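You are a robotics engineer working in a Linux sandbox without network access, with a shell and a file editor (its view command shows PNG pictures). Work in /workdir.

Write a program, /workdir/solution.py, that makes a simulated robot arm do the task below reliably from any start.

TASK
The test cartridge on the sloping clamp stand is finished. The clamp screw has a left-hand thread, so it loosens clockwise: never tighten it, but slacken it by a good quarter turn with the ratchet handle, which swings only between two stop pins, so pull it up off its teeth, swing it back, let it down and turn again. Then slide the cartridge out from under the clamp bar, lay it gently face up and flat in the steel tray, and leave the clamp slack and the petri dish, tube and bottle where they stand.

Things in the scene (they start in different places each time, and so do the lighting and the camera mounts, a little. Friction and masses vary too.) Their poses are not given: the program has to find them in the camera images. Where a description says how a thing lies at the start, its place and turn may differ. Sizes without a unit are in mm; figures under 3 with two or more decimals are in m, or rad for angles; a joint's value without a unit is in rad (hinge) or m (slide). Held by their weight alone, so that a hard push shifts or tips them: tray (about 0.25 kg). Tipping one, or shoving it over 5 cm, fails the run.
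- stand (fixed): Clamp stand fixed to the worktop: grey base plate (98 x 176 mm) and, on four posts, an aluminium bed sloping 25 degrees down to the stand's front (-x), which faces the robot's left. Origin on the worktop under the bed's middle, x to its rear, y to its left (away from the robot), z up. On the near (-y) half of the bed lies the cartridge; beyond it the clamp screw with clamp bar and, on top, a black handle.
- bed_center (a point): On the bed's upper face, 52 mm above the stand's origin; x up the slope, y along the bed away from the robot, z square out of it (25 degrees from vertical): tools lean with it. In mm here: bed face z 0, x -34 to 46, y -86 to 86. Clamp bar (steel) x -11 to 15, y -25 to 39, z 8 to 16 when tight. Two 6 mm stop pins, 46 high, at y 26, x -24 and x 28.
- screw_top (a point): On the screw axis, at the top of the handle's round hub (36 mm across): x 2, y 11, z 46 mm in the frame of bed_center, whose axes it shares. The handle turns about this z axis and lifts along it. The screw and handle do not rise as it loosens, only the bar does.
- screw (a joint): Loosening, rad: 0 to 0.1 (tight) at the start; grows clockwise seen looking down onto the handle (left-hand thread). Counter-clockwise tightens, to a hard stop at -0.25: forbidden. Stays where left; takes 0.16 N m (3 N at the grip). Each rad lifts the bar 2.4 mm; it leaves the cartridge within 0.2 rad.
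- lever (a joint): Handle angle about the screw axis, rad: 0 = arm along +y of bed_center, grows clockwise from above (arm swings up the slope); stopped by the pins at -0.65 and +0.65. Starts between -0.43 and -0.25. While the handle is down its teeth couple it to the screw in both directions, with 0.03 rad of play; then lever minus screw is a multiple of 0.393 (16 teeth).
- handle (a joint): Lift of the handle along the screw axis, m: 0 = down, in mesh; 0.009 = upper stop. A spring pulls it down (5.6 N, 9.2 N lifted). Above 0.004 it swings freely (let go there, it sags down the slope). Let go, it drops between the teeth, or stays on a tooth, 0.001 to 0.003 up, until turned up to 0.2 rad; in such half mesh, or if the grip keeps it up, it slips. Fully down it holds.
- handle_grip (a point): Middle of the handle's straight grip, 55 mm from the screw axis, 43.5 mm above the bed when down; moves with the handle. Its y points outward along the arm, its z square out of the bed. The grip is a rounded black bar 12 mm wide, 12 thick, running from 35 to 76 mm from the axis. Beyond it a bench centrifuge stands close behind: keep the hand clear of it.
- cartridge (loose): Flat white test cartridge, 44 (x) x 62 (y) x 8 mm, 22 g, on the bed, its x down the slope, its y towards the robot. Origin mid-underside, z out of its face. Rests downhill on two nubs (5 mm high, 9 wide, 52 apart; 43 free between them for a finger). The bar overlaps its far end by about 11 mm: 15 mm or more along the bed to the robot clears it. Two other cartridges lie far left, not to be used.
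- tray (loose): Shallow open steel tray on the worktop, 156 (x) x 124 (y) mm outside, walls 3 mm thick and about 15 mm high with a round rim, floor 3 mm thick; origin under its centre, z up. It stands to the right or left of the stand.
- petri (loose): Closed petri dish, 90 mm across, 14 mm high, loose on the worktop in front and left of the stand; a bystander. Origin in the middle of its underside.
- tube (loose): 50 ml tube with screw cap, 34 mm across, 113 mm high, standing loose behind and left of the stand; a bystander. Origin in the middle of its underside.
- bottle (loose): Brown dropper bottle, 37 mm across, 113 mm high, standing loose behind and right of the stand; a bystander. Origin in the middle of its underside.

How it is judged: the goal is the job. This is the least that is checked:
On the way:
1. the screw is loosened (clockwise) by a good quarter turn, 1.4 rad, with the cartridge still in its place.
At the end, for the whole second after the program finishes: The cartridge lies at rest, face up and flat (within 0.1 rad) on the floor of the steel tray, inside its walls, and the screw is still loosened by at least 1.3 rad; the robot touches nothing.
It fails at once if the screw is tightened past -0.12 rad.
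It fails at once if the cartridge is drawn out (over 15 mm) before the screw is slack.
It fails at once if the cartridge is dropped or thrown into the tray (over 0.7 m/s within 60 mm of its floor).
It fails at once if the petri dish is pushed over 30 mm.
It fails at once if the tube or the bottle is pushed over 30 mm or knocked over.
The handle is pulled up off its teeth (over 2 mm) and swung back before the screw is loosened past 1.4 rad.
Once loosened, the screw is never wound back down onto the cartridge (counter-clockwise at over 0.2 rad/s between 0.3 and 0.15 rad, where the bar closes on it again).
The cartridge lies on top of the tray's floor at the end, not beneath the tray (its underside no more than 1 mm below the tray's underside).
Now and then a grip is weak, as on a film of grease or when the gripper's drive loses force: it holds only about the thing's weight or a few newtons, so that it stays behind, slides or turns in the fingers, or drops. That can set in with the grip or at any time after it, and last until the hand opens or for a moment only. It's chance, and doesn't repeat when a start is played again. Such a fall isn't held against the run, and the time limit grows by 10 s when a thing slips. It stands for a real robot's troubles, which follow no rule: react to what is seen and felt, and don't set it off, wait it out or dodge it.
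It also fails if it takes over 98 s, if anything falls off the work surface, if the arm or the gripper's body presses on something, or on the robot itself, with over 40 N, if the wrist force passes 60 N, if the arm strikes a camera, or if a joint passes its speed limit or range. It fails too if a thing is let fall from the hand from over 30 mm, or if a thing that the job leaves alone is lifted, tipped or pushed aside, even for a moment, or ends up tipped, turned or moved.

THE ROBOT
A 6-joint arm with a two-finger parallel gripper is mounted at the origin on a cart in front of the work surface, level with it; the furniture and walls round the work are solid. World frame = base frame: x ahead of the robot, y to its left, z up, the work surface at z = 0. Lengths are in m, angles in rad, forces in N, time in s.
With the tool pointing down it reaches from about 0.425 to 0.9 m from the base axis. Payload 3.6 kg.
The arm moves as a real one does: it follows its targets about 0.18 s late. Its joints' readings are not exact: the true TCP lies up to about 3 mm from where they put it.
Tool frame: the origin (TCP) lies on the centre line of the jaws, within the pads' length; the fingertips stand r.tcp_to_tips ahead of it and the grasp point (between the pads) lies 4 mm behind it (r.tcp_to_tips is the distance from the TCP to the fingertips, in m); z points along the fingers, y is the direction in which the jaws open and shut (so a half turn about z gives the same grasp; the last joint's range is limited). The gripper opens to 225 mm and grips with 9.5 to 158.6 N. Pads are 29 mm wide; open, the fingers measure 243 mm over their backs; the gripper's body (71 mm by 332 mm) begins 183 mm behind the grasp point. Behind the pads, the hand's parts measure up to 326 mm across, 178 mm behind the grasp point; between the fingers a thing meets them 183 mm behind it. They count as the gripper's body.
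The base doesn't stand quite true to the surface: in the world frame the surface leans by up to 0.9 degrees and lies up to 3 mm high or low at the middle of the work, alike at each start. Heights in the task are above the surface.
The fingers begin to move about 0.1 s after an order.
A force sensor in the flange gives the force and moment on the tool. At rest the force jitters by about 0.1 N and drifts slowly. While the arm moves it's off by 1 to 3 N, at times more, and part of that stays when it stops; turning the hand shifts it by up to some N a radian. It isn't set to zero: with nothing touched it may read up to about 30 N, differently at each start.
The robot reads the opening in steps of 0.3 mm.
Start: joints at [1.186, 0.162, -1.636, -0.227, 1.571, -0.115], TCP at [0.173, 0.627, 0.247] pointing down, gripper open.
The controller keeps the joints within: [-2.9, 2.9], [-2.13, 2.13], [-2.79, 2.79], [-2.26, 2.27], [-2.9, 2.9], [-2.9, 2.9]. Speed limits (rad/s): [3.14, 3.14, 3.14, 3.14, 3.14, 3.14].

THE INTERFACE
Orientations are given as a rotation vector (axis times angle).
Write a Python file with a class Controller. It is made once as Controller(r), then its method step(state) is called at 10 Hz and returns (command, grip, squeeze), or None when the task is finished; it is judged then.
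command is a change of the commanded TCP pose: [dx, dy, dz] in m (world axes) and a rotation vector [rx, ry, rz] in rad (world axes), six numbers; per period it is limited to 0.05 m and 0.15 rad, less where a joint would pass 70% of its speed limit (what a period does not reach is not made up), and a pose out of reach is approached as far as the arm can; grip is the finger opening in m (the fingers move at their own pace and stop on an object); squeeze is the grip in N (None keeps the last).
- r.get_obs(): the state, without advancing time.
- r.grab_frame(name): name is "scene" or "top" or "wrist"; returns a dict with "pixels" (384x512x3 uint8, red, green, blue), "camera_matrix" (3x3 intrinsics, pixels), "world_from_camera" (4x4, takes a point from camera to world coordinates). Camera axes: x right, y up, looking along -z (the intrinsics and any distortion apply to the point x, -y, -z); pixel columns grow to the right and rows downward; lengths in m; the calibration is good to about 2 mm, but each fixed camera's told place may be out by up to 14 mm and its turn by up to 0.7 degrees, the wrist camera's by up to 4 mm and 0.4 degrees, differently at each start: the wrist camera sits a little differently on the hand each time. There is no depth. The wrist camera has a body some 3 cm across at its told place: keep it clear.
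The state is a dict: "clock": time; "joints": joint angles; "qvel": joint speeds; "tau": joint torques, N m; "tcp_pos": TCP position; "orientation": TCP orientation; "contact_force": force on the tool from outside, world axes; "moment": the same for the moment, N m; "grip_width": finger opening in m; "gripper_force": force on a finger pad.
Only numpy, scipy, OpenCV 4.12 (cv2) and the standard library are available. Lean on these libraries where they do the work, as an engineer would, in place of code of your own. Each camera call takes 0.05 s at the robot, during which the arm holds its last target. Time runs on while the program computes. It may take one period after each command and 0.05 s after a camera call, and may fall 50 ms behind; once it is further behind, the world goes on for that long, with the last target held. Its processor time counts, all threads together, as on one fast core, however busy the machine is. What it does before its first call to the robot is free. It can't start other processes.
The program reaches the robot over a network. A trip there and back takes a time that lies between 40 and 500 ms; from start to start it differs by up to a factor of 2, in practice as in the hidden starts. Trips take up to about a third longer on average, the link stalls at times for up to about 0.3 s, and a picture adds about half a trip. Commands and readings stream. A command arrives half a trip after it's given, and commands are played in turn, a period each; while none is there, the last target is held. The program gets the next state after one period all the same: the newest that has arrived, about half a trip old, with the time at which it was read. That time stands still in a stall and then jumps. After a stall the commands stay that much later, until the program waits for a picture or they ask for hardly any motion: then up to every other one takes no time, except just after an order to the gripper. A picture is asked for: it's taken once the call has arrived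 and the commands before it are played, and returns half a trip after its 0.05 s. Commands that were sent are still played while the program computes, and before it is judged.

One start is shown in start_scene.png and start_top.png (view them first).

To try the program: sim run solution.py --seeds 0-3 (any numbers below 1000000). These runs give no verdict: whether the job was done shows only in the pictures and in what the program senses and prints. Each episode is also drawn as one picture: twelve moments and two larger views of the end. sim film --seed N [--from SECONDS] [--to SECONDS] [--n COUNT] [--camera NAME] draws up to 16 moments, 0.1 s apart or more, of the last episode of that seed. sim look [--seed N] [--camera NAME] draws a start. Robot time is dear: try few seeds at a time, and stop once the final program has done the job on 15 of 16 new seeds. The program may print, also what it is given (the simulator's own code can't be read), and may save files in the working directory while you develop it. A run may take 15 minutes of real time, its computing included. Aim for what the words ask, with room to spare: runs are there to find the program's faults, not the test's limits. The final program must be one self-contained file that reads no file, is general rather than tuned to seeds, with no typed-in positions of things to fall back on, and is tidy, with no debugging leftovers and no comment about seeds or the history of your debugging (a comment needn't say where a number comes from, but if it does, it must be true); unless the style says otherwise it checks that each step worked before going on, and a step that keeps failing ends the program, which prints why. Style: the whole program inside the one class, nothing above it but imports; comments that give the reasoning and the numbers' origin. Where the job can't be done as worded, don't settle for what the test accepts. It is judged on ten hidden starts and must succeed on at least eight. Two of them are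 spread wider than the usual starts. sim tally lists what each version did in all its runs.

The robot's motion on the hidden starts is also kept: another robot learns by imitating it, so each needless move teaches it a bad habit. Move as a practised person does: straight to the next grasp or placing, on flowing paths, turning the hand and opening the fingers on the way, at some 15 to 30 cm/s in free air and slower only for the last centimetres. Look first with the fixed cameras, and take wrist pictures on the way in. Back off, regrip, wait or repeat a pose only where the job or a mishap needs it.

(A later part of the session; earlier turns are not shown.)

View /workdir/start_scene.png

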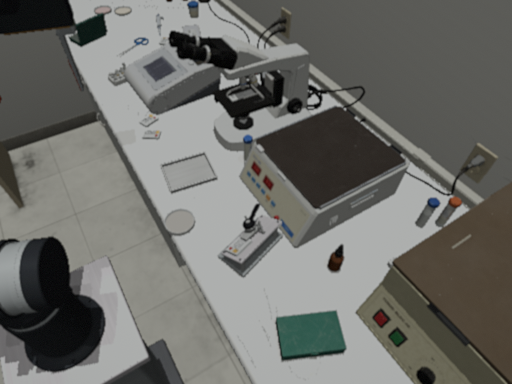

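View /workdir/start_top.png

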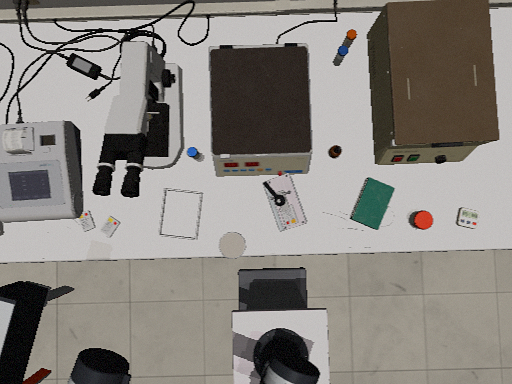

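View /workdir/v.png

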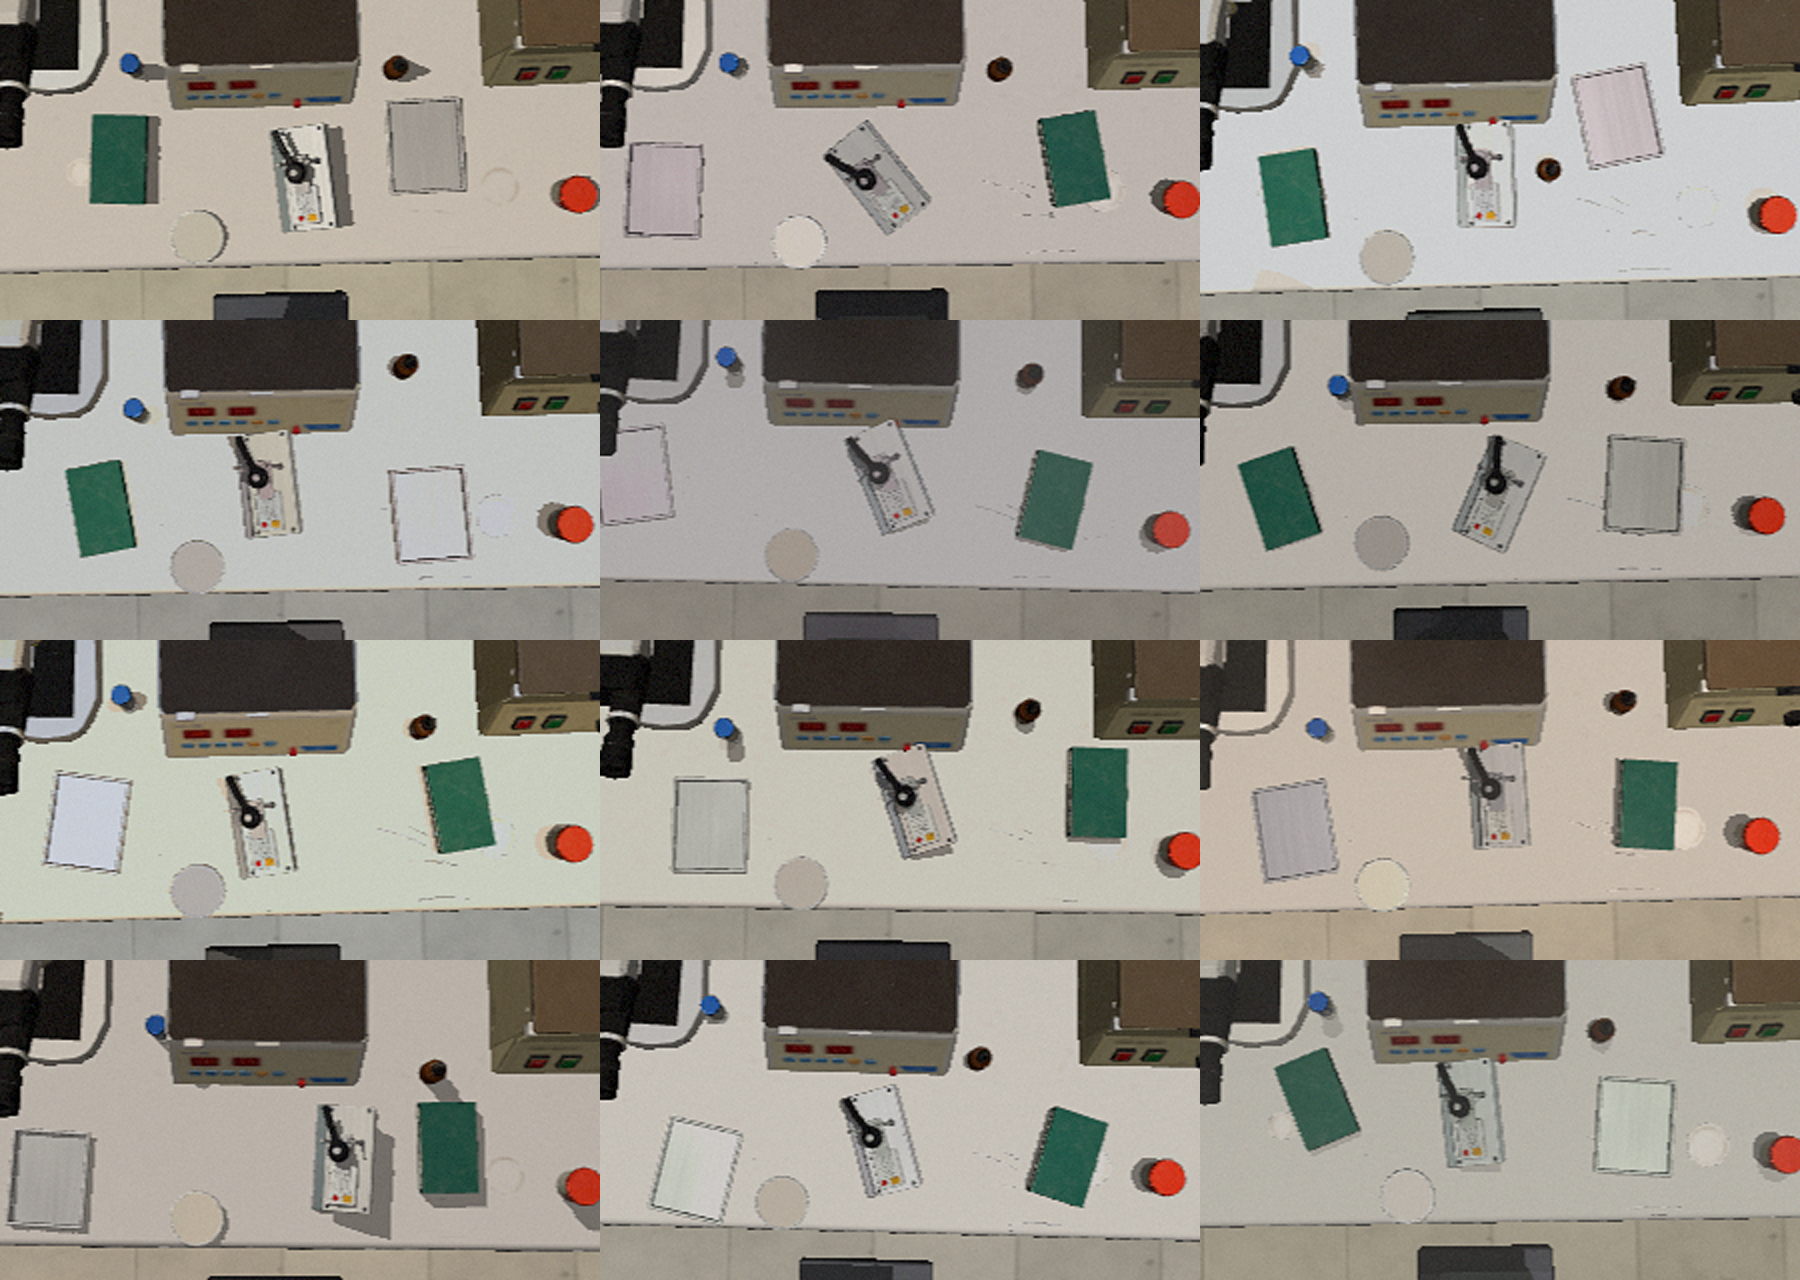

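```bash
cd /workdir; python3 -c "
import cv2,pickle,glob,numpy as np
from scipy.spatial.transform import Rotation as Ro
o,f=pickle.load(open(glob.glob('d/s0*')[0],'rb'))
a=cv2.resize(f['top']['pixels'][150:250,230:330,::-1],None,fx=8,fy=8,interpolation=cv2.INTER_CUBIC)
b=cv2.resize(f['scene']['pixels'][185:285,200:300,::-1],None,fx=8,fy=8,interpolation=cv2.INTER_CUBIC)
cv2.imwrite('v.png',np.hstack([a,b]))
T=np.eye(4);T[:3,:3]=Ro.from_rotvec(o['orientation']).as_matrix();T[:3,3]=o['tcp_pos']
print(np.linalg.inv(T)@f['wrist']['world_from_camera'])
def bp(fr,u,v,z):
    K=fr['camera_matrix'];W=fr['world_from_camera'];d=W[:3,:3]@[(u-K[0,2])/K[0,0],-(v-K[1,2])/K[1,1],-1];return W[:3,3]+d*(z-W[2,3])/d[2]
print(bp(f['top'],279,200,.094),bp(f['top'],181,213,.015),bp(f['scene'],249,222,.094))
"
```

View /workdir/v.png

```text
[[-9.81633719e-04  9.80114313e-01  1.98431270e-01  8.27307941e-02]
 [ 9.99999413e-01  8.70882402e-04  6.45406514e-04 -9.42162034e-03]
 [ 4.59761861e-04  1.98431787e-01 -9.80114592e-01 -2.85790849e-01]
 [ 0.00000000e+00  0.00000000e+00  0.00000000e+00  1.00000000e+00]]
[0.53546709 0.00247803 0.094     ] [0.49324483 0.32882648 0.015     ] [ 0.50636202 -0.01878702  0.094     ]
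```

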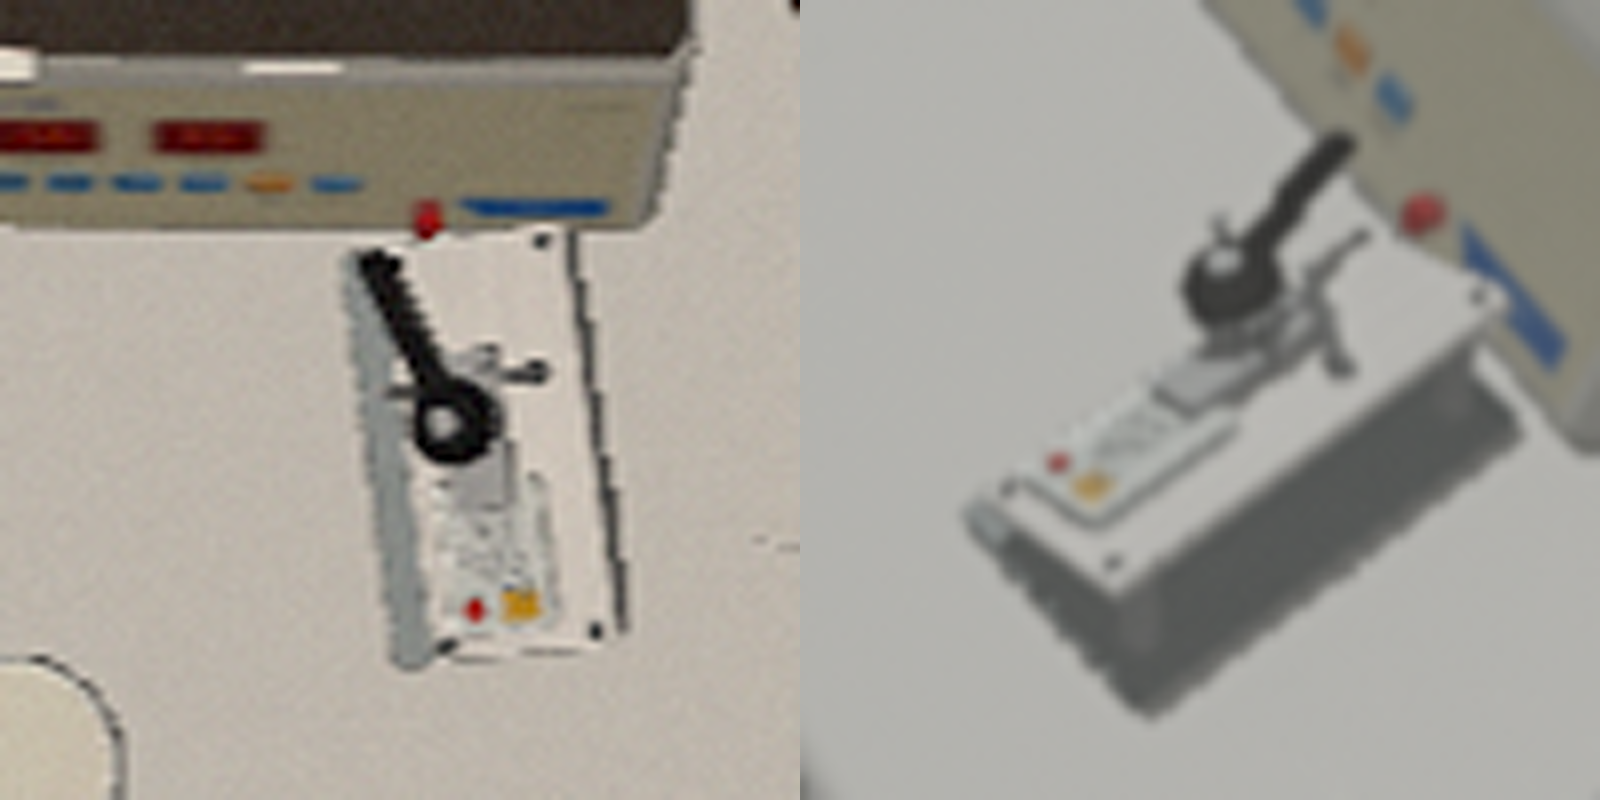

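```bash
cd /workdir; cat > probe1.py <<'E'
import numpy as np, pickle, os
from scipy.spatial.transform import Rotation as Ro
class Controller:
    def __init__(s,r):
        s.r=r; s.st=r.get_obs(); s.p=s.st['tcp_pos'].copy(); s.R=Ro.from_rotvec(s.st['orientation']); s.g=.225
        s.log=[]; s.fr=[]; s.gen=s.main()
    def step(s,st):
        s.st=st; s.log.append((st,s.p.copy(),s.R.as_rotvec()))
        return next(s.gen,None)
    def to(s,p,R):
        c=np.r_[p-s.p,(R*s.R.inv()).as_rotvec()]; s.p=p;s.R=R; return c,s.g,20
    def move(s,p,R,T,polar=False):
        p0,R0=s.p,s.R; w=(R*R0.inv()).as_rotvec(); n=int(T*10)
        for i in range(1,n+1):
            u=i/n;u=u*u*(3-2*u); q=p0+(p-p0)*u
            if polar: q[:2]*=(np.hypot(*p0[:2])*(1-u)+u*np.hypot(*p[:2]))/np.hypot(*q[:2])
            yield s.to(q,Ro.from_rotvec(w*u)*R0)
    def shot(s,n=5):
        for i in range(n): yield s.to(s.p,s.R)
        f=s.r.grab_frame('wrist'); s.fr.append((f,s.r.get_obs(),s.p.copy(),s.R.as_rotvec()))
    def main(s):
        yield from s.shot(0)
        hub=np.array([.527,-.02,.094]); yaw=.12
        B=Ro.from_euler('z',yaw-np.pi/2)*Ro.from_euler('y',-25,degrees=True); M=B.as_matrix()
        Rt=Ro.from_matrix(np.c_[M[:,1],M[:,0],-M[:,2]])
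        Rd=Ro.from_euler('x',np.pi)
        s.g=.1
        yield from s.move(np.array([.48,.28,.2]),Ro.from_euler('z',.3)*Rd,2.5,True); yield from s.shot()
        s.g=.06
        yield from s.move(hub+[-.04,0,.08],Rd,2); yield from s.shot()
        yield from s.move(hub+M@[0,-.03,.05],Rt,1.5); yield from s.shot()
        s.g=.04
        yield from s.move(hub+M@[0,-.06,.0],Rt,1); yield from s.shot()
        yield from s.move(hub+M@[-.018,.045,.04],Ro.from_rotvec(M[:,2]*.35)*Rt,1.2); yield from s.shot()
        for n in ('scene','top'): s.fr.append((s.r.grab_frame(n),s.st,s.p,None))
        pickle.dump((s.log,s.fr),open('/workdir/d/p1.pkl','wb'))
E
sim run probe1.py --seeds 0 --film; ls pics; python3 -c "
import cv2,pickle,numpy as np
log,fr=pickle.load(open('d/p1.pkl','rb'))
im=[f[0]['pixels'][...,::-1] for f in fr]
cv2.imwrite('v.png',np.vstack([np.hstack(im[1:4]),np.hstack(im[4:7])]))
cv2.imwrite('v2.png',np.hstack([cv2.resize(im[i][60:280,170:340],None,fx=5,fy=5,interpolation=cv2.INTER_CUBIC) for i in (3,4)]))
np.set_printoptions(precision=4,suppress=True,linewidth=200)
for st,p,r in log: print(round(st['clock'],2),p,st['tcp_pos']-p,st['contact_force'].round(1),st['grip_width'])
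"
```

View /workdir/v.png

View /workdir/v2.png

```text
seed 0: ran (14.26 s)
  peaks (forces smoothed over 0.04 s; joint_speed as a share of its limit): {'wrist_N': 2.31, 'joint_speed': 0.16}
seed 0 drawn, picture: /workdir/pics/film_2_0.png
1 run
film_2_0.png
look_1.png
0.0 [0.1731 0.6263 0.2461] [0. 0. 0.] [  6.8  13.2 -22.2] 0.224924
0.3 [0.1748 0.6253 0.2458] [-0.0016  0.0009  0.0002] [  6.7  13.2 -21.9] 0.224924
0.4 [0.1795 0.6227 0.2452] [-0.0064  0.0036  0.0008] [  6.9  13.3 -21.8] 0.224924
0.51 [0.1871 0.6183 0.2442] [-0.014   0.0079  0.0018] [  6.6  13.3 -22. ] 0.22104600000000002
0.6 [0.1974 0.6123 0.2429] [-0.0228  0.0136  0.0031] [  4.9  13.5 -22. ] 0.210243
0.7 [0.21   0.6045 0.2413] [-0.031   0.0185  0.0034] [  4.6  14.  -22.5] 0.196947
0.8 [0.2249 0.595  0.2394] [-0.0384  0.0238  0.0042] [  5.1  14.4 -22.4] 0.183374
0.91 [0.2417 0.5837 0.2372] [-0.044   0.0287  0.0055] [  5.8  13.4 -22.8] 0.16897
0.99 [0.2601 0.5705 0.2349] [-0.052   0.0356  0.0067] [  6.3  14.4 -22.3] 0.157613
1.1 [0.2797 0.5555 0.2324] [-0.0559  0.0406  0.0075] [  7.7  13.3 -22.2] 0.142932
1.2 [0.3002 0.5386 0.2298] [-0.0608  0.047   0.0082] [  8.2  15.  -22.3] 0.129359
1.3 [0.3212 0.5199 0.2272] [-0.0642  0.0533  0.0087] [  5.8  13.4 -22.2] 0.116063
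1.39 [0.3421 0.4996 0.2244] [-0.0677  0.0605  0.0093] [  8.2  14.7 -22.4] 0.10415200000000001
1.5 [0.3625 0.478  0.2216] [-0.0663  0.0646  0.0094] [  9.4  14.7 -22. ] 0.100551
1.6 [0.3819 0.4553 0.2189] [-0.0651  0.0691  0.0094] [  9.5  14.4 -21.3] 0.099997
1.7 [0.4    0.4321 0.2162] [-0.0624  0.0726  0.0094] [  9.9  12.8 -22.1] 0.099997
1.8 [0.4163 0.4088 0.2136] [-0.0584  0.0747  0.0093] [  9.3  13.1 -22.4] 0.099997
1.91 [0.4308 0.386  0.2111] [-0.0517  0.0734  0.0088] [ 11.8  11.1 -21.6] 0.099997
2.0 [0.4432 0.3642 0.2088] [-0.0475  0.0741  0.0087] [ 11.5  11.1 -21.5] 0.099997
2.1 [0.4536 0.344  0.2067] [-0.0413  0.0712  0.0082] [ 11.3  10.9 -20.6] 0.099997
2.21 [0.4621 0.3259 0.2048] [-0.0339  0.0647  0.0074] [  9.9   9.9 -21.8] 0.099997
2.31 [0.4688 0.3103 0.2032] [-0.0278  0.0586  0.0067] [ 12.1  11.1 -20.3] 0.099997
2.4 [0.4738 0.2975 0.2018] [-0.023   0.0527  0.006 ] [ 12.6   9.2 -23. ] 0.099997
2.51 [0.4772 0.288  0.2008] [-0.0169  0.0422  0.0049] [ 11.6   7.9 -23.1] 0.099997
2.6 [0.4793 0.2821 0.2002] [-0.0125  0.0335  0.004 ] [ 12.3   7.6 -22.2] 0.099997
2.7 [0.48 0.28 0.2 ] [-0.0078  0.0222  0.0029] [ 12.7   9.1 -23. ] 0.099997
2.81 [0.48 0.28 0.2 ] [-0.0038  0.0114  0.0017] [ 13.2   7.8 -22.4] 0.099997
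2.91 [0.48 0.28 0.2 ] [-0.0016  0.0051  0.001 ] [ 13.4   7.4 -22.2] 0.099997
3.0 [0.48 0.28 0.2 ] [-0.0006  0.0022  0.0007] [ 12.5   7.5 -21.9] 0.099997
3.09 [0.48 0.28 0.2 ] [-0.0002  0.001   0.0006] [ 13.    9.2 -22. ] 0.099997
3.21 [0.48 0.28 0.2 ] [-0.0001  0.0006  0.0005] [ 12.7   8.7 -22.3] 0.099997
3.59 [0.4801 0.2778 0.1998] [-0.      0.0026  0.0007] [ 12.6   9.  -22. ] 0.099997
3.68 [0.4802 0.2716 0.1993] [-0.0001  0.0088  0.0012] [ 12.6   9.1 -22.1] 0.099997
3.79 [0.4804 0.2618 0.1984] [-0.0003  0.0179  0.0021] [ 12.4   9.5 -21.7] 0.09639600000000001
3.88 [0.4807 0.2488 0.1973] [-0.0007  0.0282  0.0028] [ 12.9   9.9 -22.1] 0.085316
3.98 [0.4811 0.2331 0.1959] [-0.0007  0.0382  0.0038] [ 11.9   9.7 -21.1] 0.07202
4.08 [0.4815 0.2152 0.1944] [-0.0009  0.0474  0.0046] [ 13.    8.  -21.7] 0.061771
4.18 [0.482  0.1955 0.1927] [-0.001   0.0558  0.0054] [ 13.1   8.  -21.8] 0.060109
4.29 [0.4825 0.1744 0.1908] [-0.0011  0.0613  0.0059] [ 12.4   9.4 -21.7] 0.060109
4.39 [0.483  0.1524 0.1889] [-0.0011  0.0662  0.0063] [ 11.8  10.1 -22.1] 0.060109
4.48 [0.4835 0.13   0.187 ] [-0.0011  0.0713  0.0068] [ 12.7   9.4 -22.7] 0.060109
4.58 [0.484  0.1076 0.1851] [-0.0011  0.0733  0.007 ] [ 13.4   8.1 -22.3] 0.060109
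4.68 [0.4845 0.0856 0.1832] [-0.0011  0.0738  0.007 ] [ 12.4   5.7 -21.1] 0.060109
4.78 [0.485  0.0645 0.1813] [-0.0011  0.0729  0.007 ] [ 12.4   6.9 -22.3] 0.060109
4.88 [0.4855 0.0448 0.1796] [-0.001   0.0704  0.0067] [ 13.9   6.3 -21.1] 0.060109
4.98 [0.4859 0.0269 0.1781] [-0.0009  0.0664  0.0064] [ 14.6   7.  -21. ] 0.060109
5.08 [0.4863 0.0112 0.1767] [-0.0009  0.0609  0.0058] [ 13.2   6.8 -23.6] 0.060109
5.19 [ 0.4866 -0.0018  0.1756] [-0.0008  0.0523  0.0051] [ 12.6   4.5 -22.6] 0.060109
5.28 [ 0.4868 -0.0116  0.1747] [-0.0007  0.0454  0.0045] [ 14.    5.6 -22.6] 0.060109
5.39 [ 0.4869 -0.0178  0.1742] [-0.0006  0.0342  0.0036] [ 12.6   7.  -23.1] 0.060109
5.49 [ 0.487 -0.02   0.174] [-0.0003  0.0229  0.0033] [ 12.9   5.1 -21.3] 0.060109
5.58 [ 0.487 -0.02   0.174] [0.0002 0.0132 0.0033] [ 12.6   5.8 -21.4] 0.060109
5.68 [ 0.487 -0.02   0.174] [0.0005 0.006  0.0034] [ 13.7   6.  -21.1] 0.060109
5.78 [ 0.487 -0.02   0.174] [0.0005 0.0022 0.0029] [ 13.4   5.3 -21.5] 0.060109
5.88 [ 0.487 -0.02   0.174] [0.0003 0.0009 0.0019] [ 13.4   6.  -21.6] 0.060109
5.98 [ 0.487 -0.02   0.174] [0.0002 0.0005 0.0013] [ 13.4   6.4 -21.7] 0.060109
6.37 [ 0.4871 -0.0198  0.1736] [-0.      0.      0.0009] [ 13.3   6.5 -22. ] 0.060109
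6.47 [ 0.4874 -0.0192  0.1723] [-0.0003 -0.0006  0.0022] [ 13.3   6.8 -21.7] 0.060109
6.57 [ 0.4878 -0.0182  0.1704] [-0.0005 -0.0016  0.0041] [ 12.8   6.4 -21.8] 0.060109
6.67 [ 0.4883 -0.017   0.1679] [-0.001  -0.0041  0.006 ] [ 13.3   5.4 -21.4] 0.060109
6.76 [ 0.489  -0.0155  0.165 ] [-0.0015 -0.0052  0.0079] [ 13.    5.6 -21.3] 0.060109
6.87 [ 0.4897 -0.0139  0.1618] [-0.0019 -0.0055  0.0093] [ 13.2   5.8 -20.8] 0.060109
6.97 [ 0.4905 -0.0122  0.1584] [-0.0022 -0.0055  0.0104] [ 13.    5.6 -21.3] 0.060109
7.06 [ 0.4912 -0.0104  0.1549] [-0.0025 -0.0057  0.0113] [ 12.9   5.7 -21. ] 0.060109
7.16 [ 0.492  -0.0087  0.1515] [-0.0026 -0.0058  0.0117] [ 13.6   7.1 -20. ] 0.060109
7.27 [ 0.4927 -0.0071  0.1483] [-0.0025 -0.0056  0.0113] [ 12.6   6.8 -21.8] 0.060109
7.37 [ 0.4933 -0.0057  0.1454] [-0.0025 -0.0053  0.0107] [ 13.5   6.6 -21.4] 0.060109
7.47 [ 0.4939 -0.0044  0.1429] [-0.0022 -0.0047  0.0095] [ 13.    7.1 -21.7] 0.060109
7.57 [ 0.4943 -0.0035  0.141 ] [-0.002  -0.0042  0.0085] [ 13.4   7.1 -22.4] 0.060109
7.67 [ 0.4946 -0.0028  0.1398] [-0.0017 -0.0033  0.0068] [ 12.5   7.  -22.7] 0.060109
7.78 [ 0.4947 -0.0026  0.1393] [-0.0011 -0.0021  0.0045] [ 13.    7.4 -22.1] 0.060109
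7.87 [ 0.4947 -0.0026  0.1393] [-0.0007 -0.0011  0.0027] [ 13.3   7.1 -21.7] 0.060109
7.97 [ 0.4947 -0.0026  0.1393] [-0.0003 -0.0003  0.0014] [ 12.8   7.1 -22.2] 0.060109
8.07 [ 0.4947 -0.0026  0.1393] [-0.0001  0.0001  0.0008] [ 12.9   7.4 -22.1] 0.060109
8.17 [ 0.4947 -0.0026  0.1393] [0.0001 0.0002 0.0006] [ 12.9   6.8 -21.9] 0.060109
8.27 [ 0.4947 -0.0026  0.1393] [0.0001 0.0002 0.0006] [ 13.1   6.8 -21.8] 0.060109
8.67 [ 0.4939 -0.0033  0.138 ] [0.0009 0.0009 0.0018] [ 13.    6.4 -21.8] 0.060109
8.77 [ 0.4919 -0.0052  0.1346] [0.0029 0.0028 0.0052] [ 13.3   6.6 -21.7] 0.060109
8.88 [ 0.4888 -0.0079  0.1295] [0.0058 0.0055 0.0099] [ 13.2   6.9 -21.8] 0.056231
8.97 [ 0.4851 -0.0113  0.1234] [0.0087 0.0087 0.0147] [ 12.9   6.2 -20.9] 0.045428
9.07 [ 0.4811 -0.0149  0.1167] [0.011  0.0118 0.0184] [ 12.8   6.9 -21.3] 0.040719
9.17 [ 0.477  -0.0185  0.11  ] [0.0123 0.013  0.0206] [ 13.8   7.  -21.7] 0.040165
9.27 [ 0.4733 -0.0219  0.1038] [0.0126 0.0128 0.021 ] [ 14.2   6.9 -21.5] 0.039888
9.36 [ 0.4703 -0.0246  0.0987] [0.0122 0.012  0.0202] [ 13.7   7.5 -21.8] 0.039888
9.45 [ 0.4682 -0.0265  0.0953] [0.0106 0.0106 0.0177] [ 13.4   6.9 -21.3] 0.039888
9.57 [ 0.4674 -0.0272  0.094 ] [0.007  0.0073 0.0118] [ 13.5   6.4 -21.9] 0.039888
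9.68 [ 0.4674 -0.0272  0.094 ] [0.0037 0.004  0.0064] [ 13.5   5.8 -21.5] 0.039888
9.77 [ 0.4674 -0.0272  0.094 ] [0.0018 0.0021 0.0033] [ 12.7   6.9 -22.3] 0.039888
9.87 [ 0.4674 -0.0272  0.094 ] [0.0006 0.0009 0.0015] [ 13.    6.6 -22.4] 0.039888
9.97 [ 0.4674 -0.0272  0.094 ] [0.0003 0.0005 0.0009] [ 12.8   6.7 -22.1] 0.039888
10.07 [ 0.4674 -0.0272  0.094 ] [0.0002 0.0003 0.0007] [ 13.    6.8 -21.6] 0.039888
10.45 [ 0.4694 -0.0263  0.0946] [-0.0018 -0.0007  0.    ] [ 13.3   6.9 -21.8] 0.039888
10.55 [ 0.4749 -0.0238  0.0961] [-0.0073 -0.0032 -0.0016] [ 13.4   7.  -21.5] 0.039888
10.65 [ 0.4831 -0.0201  0.0985] [-0.0157 -0.0069 -0.0043] [ 13.6   6.6 -21. ] 0.039888
10.75 [ 0.4934 -0.0154  0.1014] [-0.0255 -0.0116 -0.008 ] [ 11.1   6.1 -22.1] 0.039888
10.85 [ 0.5051 -0.01    0.1048] [-0.0318 -0.0155 -0.0096] [ 11.7   5.5 -23.2] 0.039888
10.96 [ 0.5176 -0.0044  0.1083] [-0.0355 -0.0173 -0.0102] [ 13.4   6.5 -23.2] 0.039888
11.06 [0.53   0.0012 0.1119] [-0.0378 -0.0182 -0.0106] [ 13.    7.5 -22.3] 0.039888
11.15 [0.5417 0.0066 0.1152] [-0.0392 -0.0188 -0.011 ] [ 11.3   7.5 -23.4] 0.039888
11.26 [0.552  0.0112 0.1182] [-0.0366 -0.0177 -0.0102] [ 11.8   6.8 -22.4] 0.039888
11.36 [0.5603 0.015  0.1205] [-0.0327 -0.016  -0.0092] [ 12.2   7.2 -22.7] 0.039888
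11.45 [0.5657 0.0175 0.1221] [-0.0276 -0.0137 -0.0077] [ 12.5   7.6 -24.6] 0.039888
11.54 [0.5677 0.0184 0.1226] [-0.02   -0.0103 -0.0055] [ 12.7   7.6 -24.4] 0.039888
11.66 [0.5677 0.0184 0.1226] [-0.01   -0.0058 -0.0025] [ 13.    8.2 -22.3] 0.039888
11.75 [0.5677 0.0184 0.1226] [-0.0047 -0.0031 -0.0009] [ 13.1   8.1 -22.9] 0.039888
11.85 [0.5677 0.0184 0.1226] [-0.0015 -0.0015  0.0001] [ 12.2   8.7 -22.9] 0.039888
11.95 [0.5677 0.0184 0.1226] [-0.0004 -0.0007  0.0005] [ 12.8   8.8 -23.7] 0.039888
12.05 [0.5677 0.0184 0.1226] [-0.     -0.0004  0.0006] [ 11.9   8.9 -23.8] 0.039888
```

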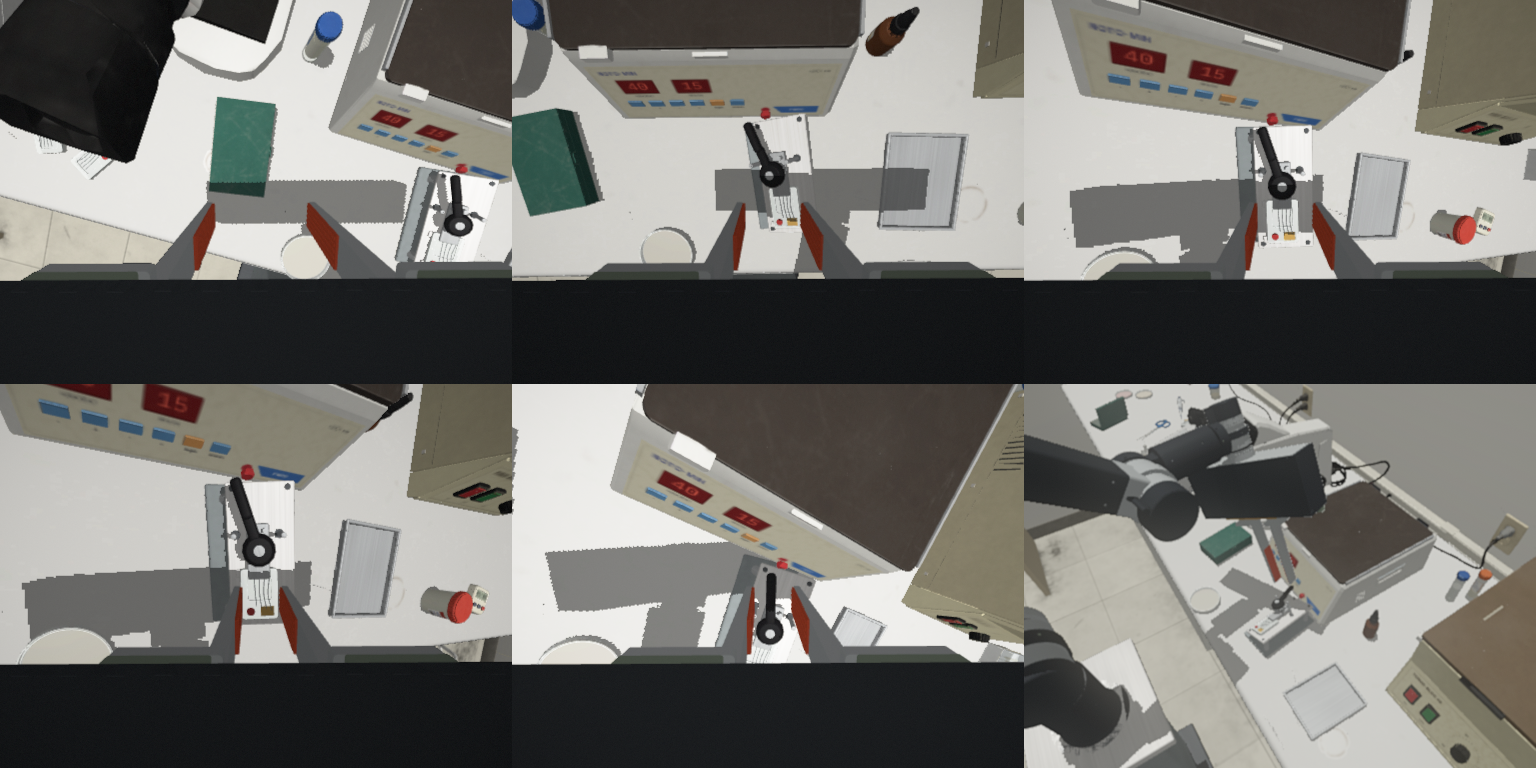

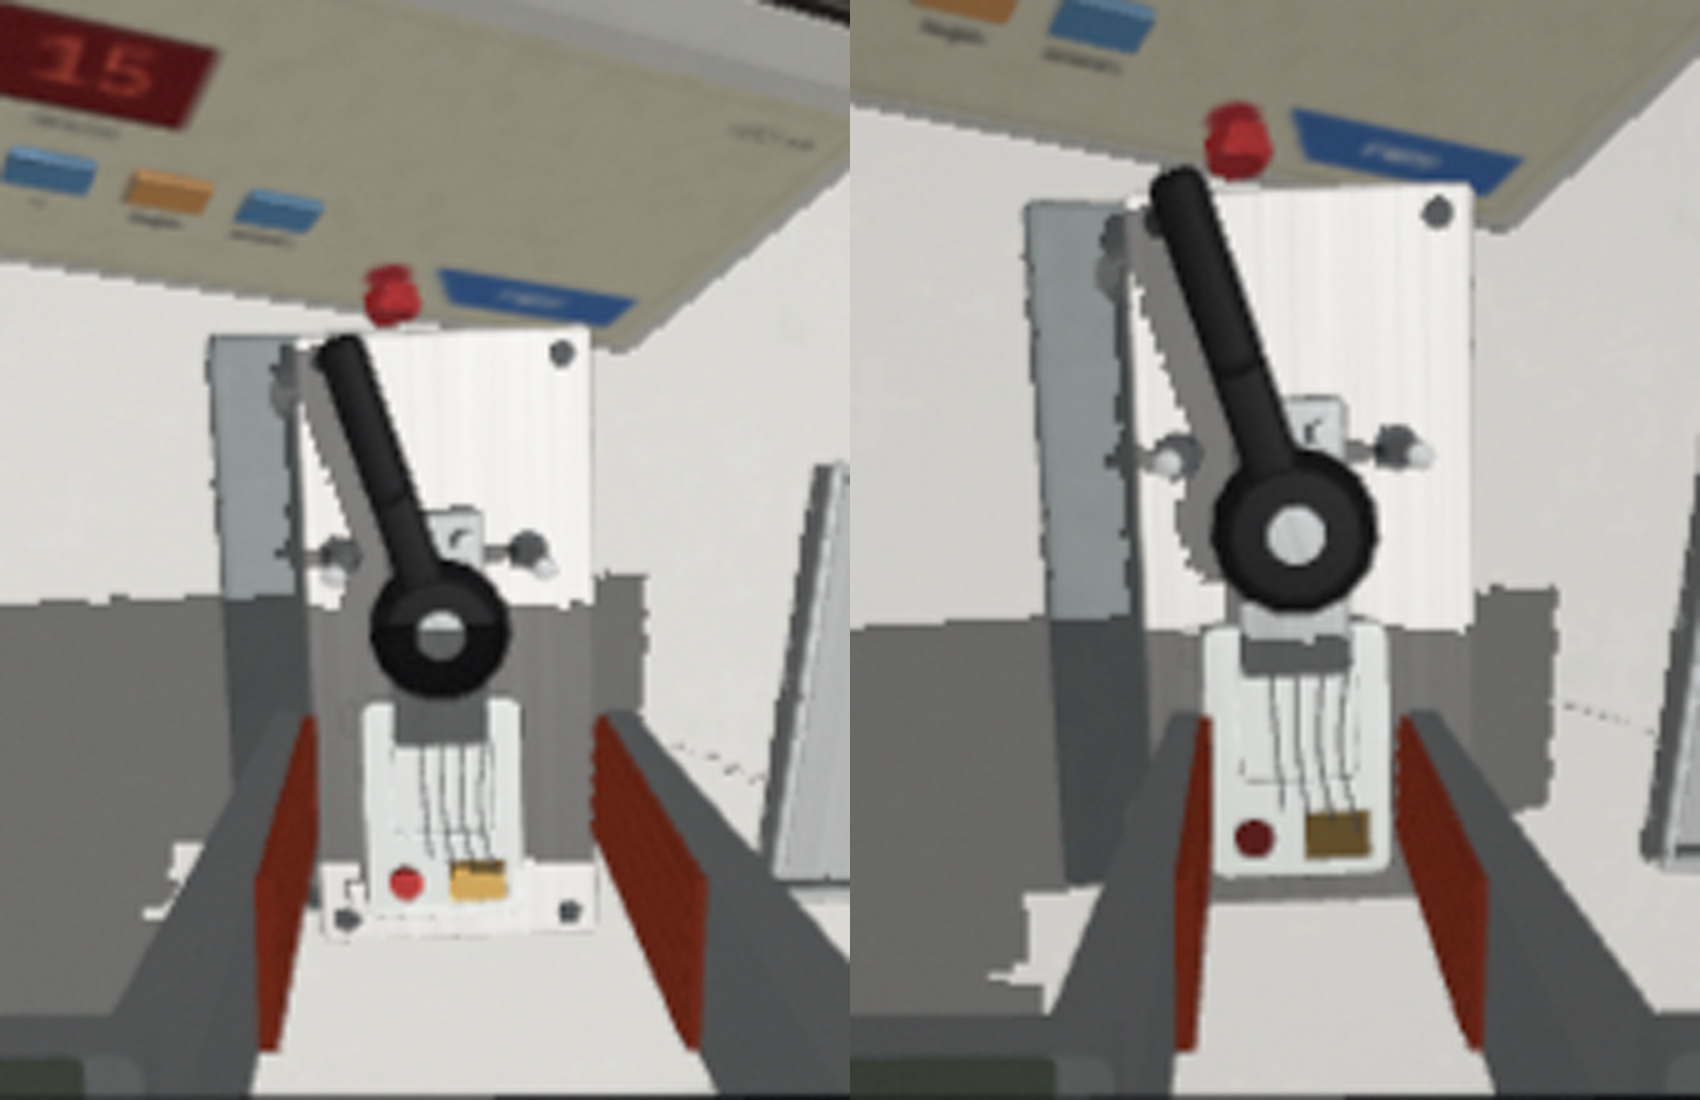

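```bash
cd /workdir; python3 -c "
import cv2,pickle,numpy as np
log,fr=pickle.load(open('d/p1.pkl','rb'))
im=[f[0]['pixels'][...,::-1] for f in fr]
z=lambda a:cv2.resize(a,None,fx=10,fy=10,interpolation=cv2.INTER_NEAREST)
cv2.imwrite('v.png',np.vstack([np.hstack([z(im[0][195:280,95:170]),z(im[0][195:280,355:430])]),z(im[2][195:280,190:340])]))
cv2.imwrite('v2.png',np.hstack([cv2.resize(im[i],None,fx=2,fy=2,interpolation=cv2.INTER_CUBIC) for i in (6,7)]))
"
```

View /workdir/v.png

View /workdir/v2.png

View /workdir/pics/film_2_0.png

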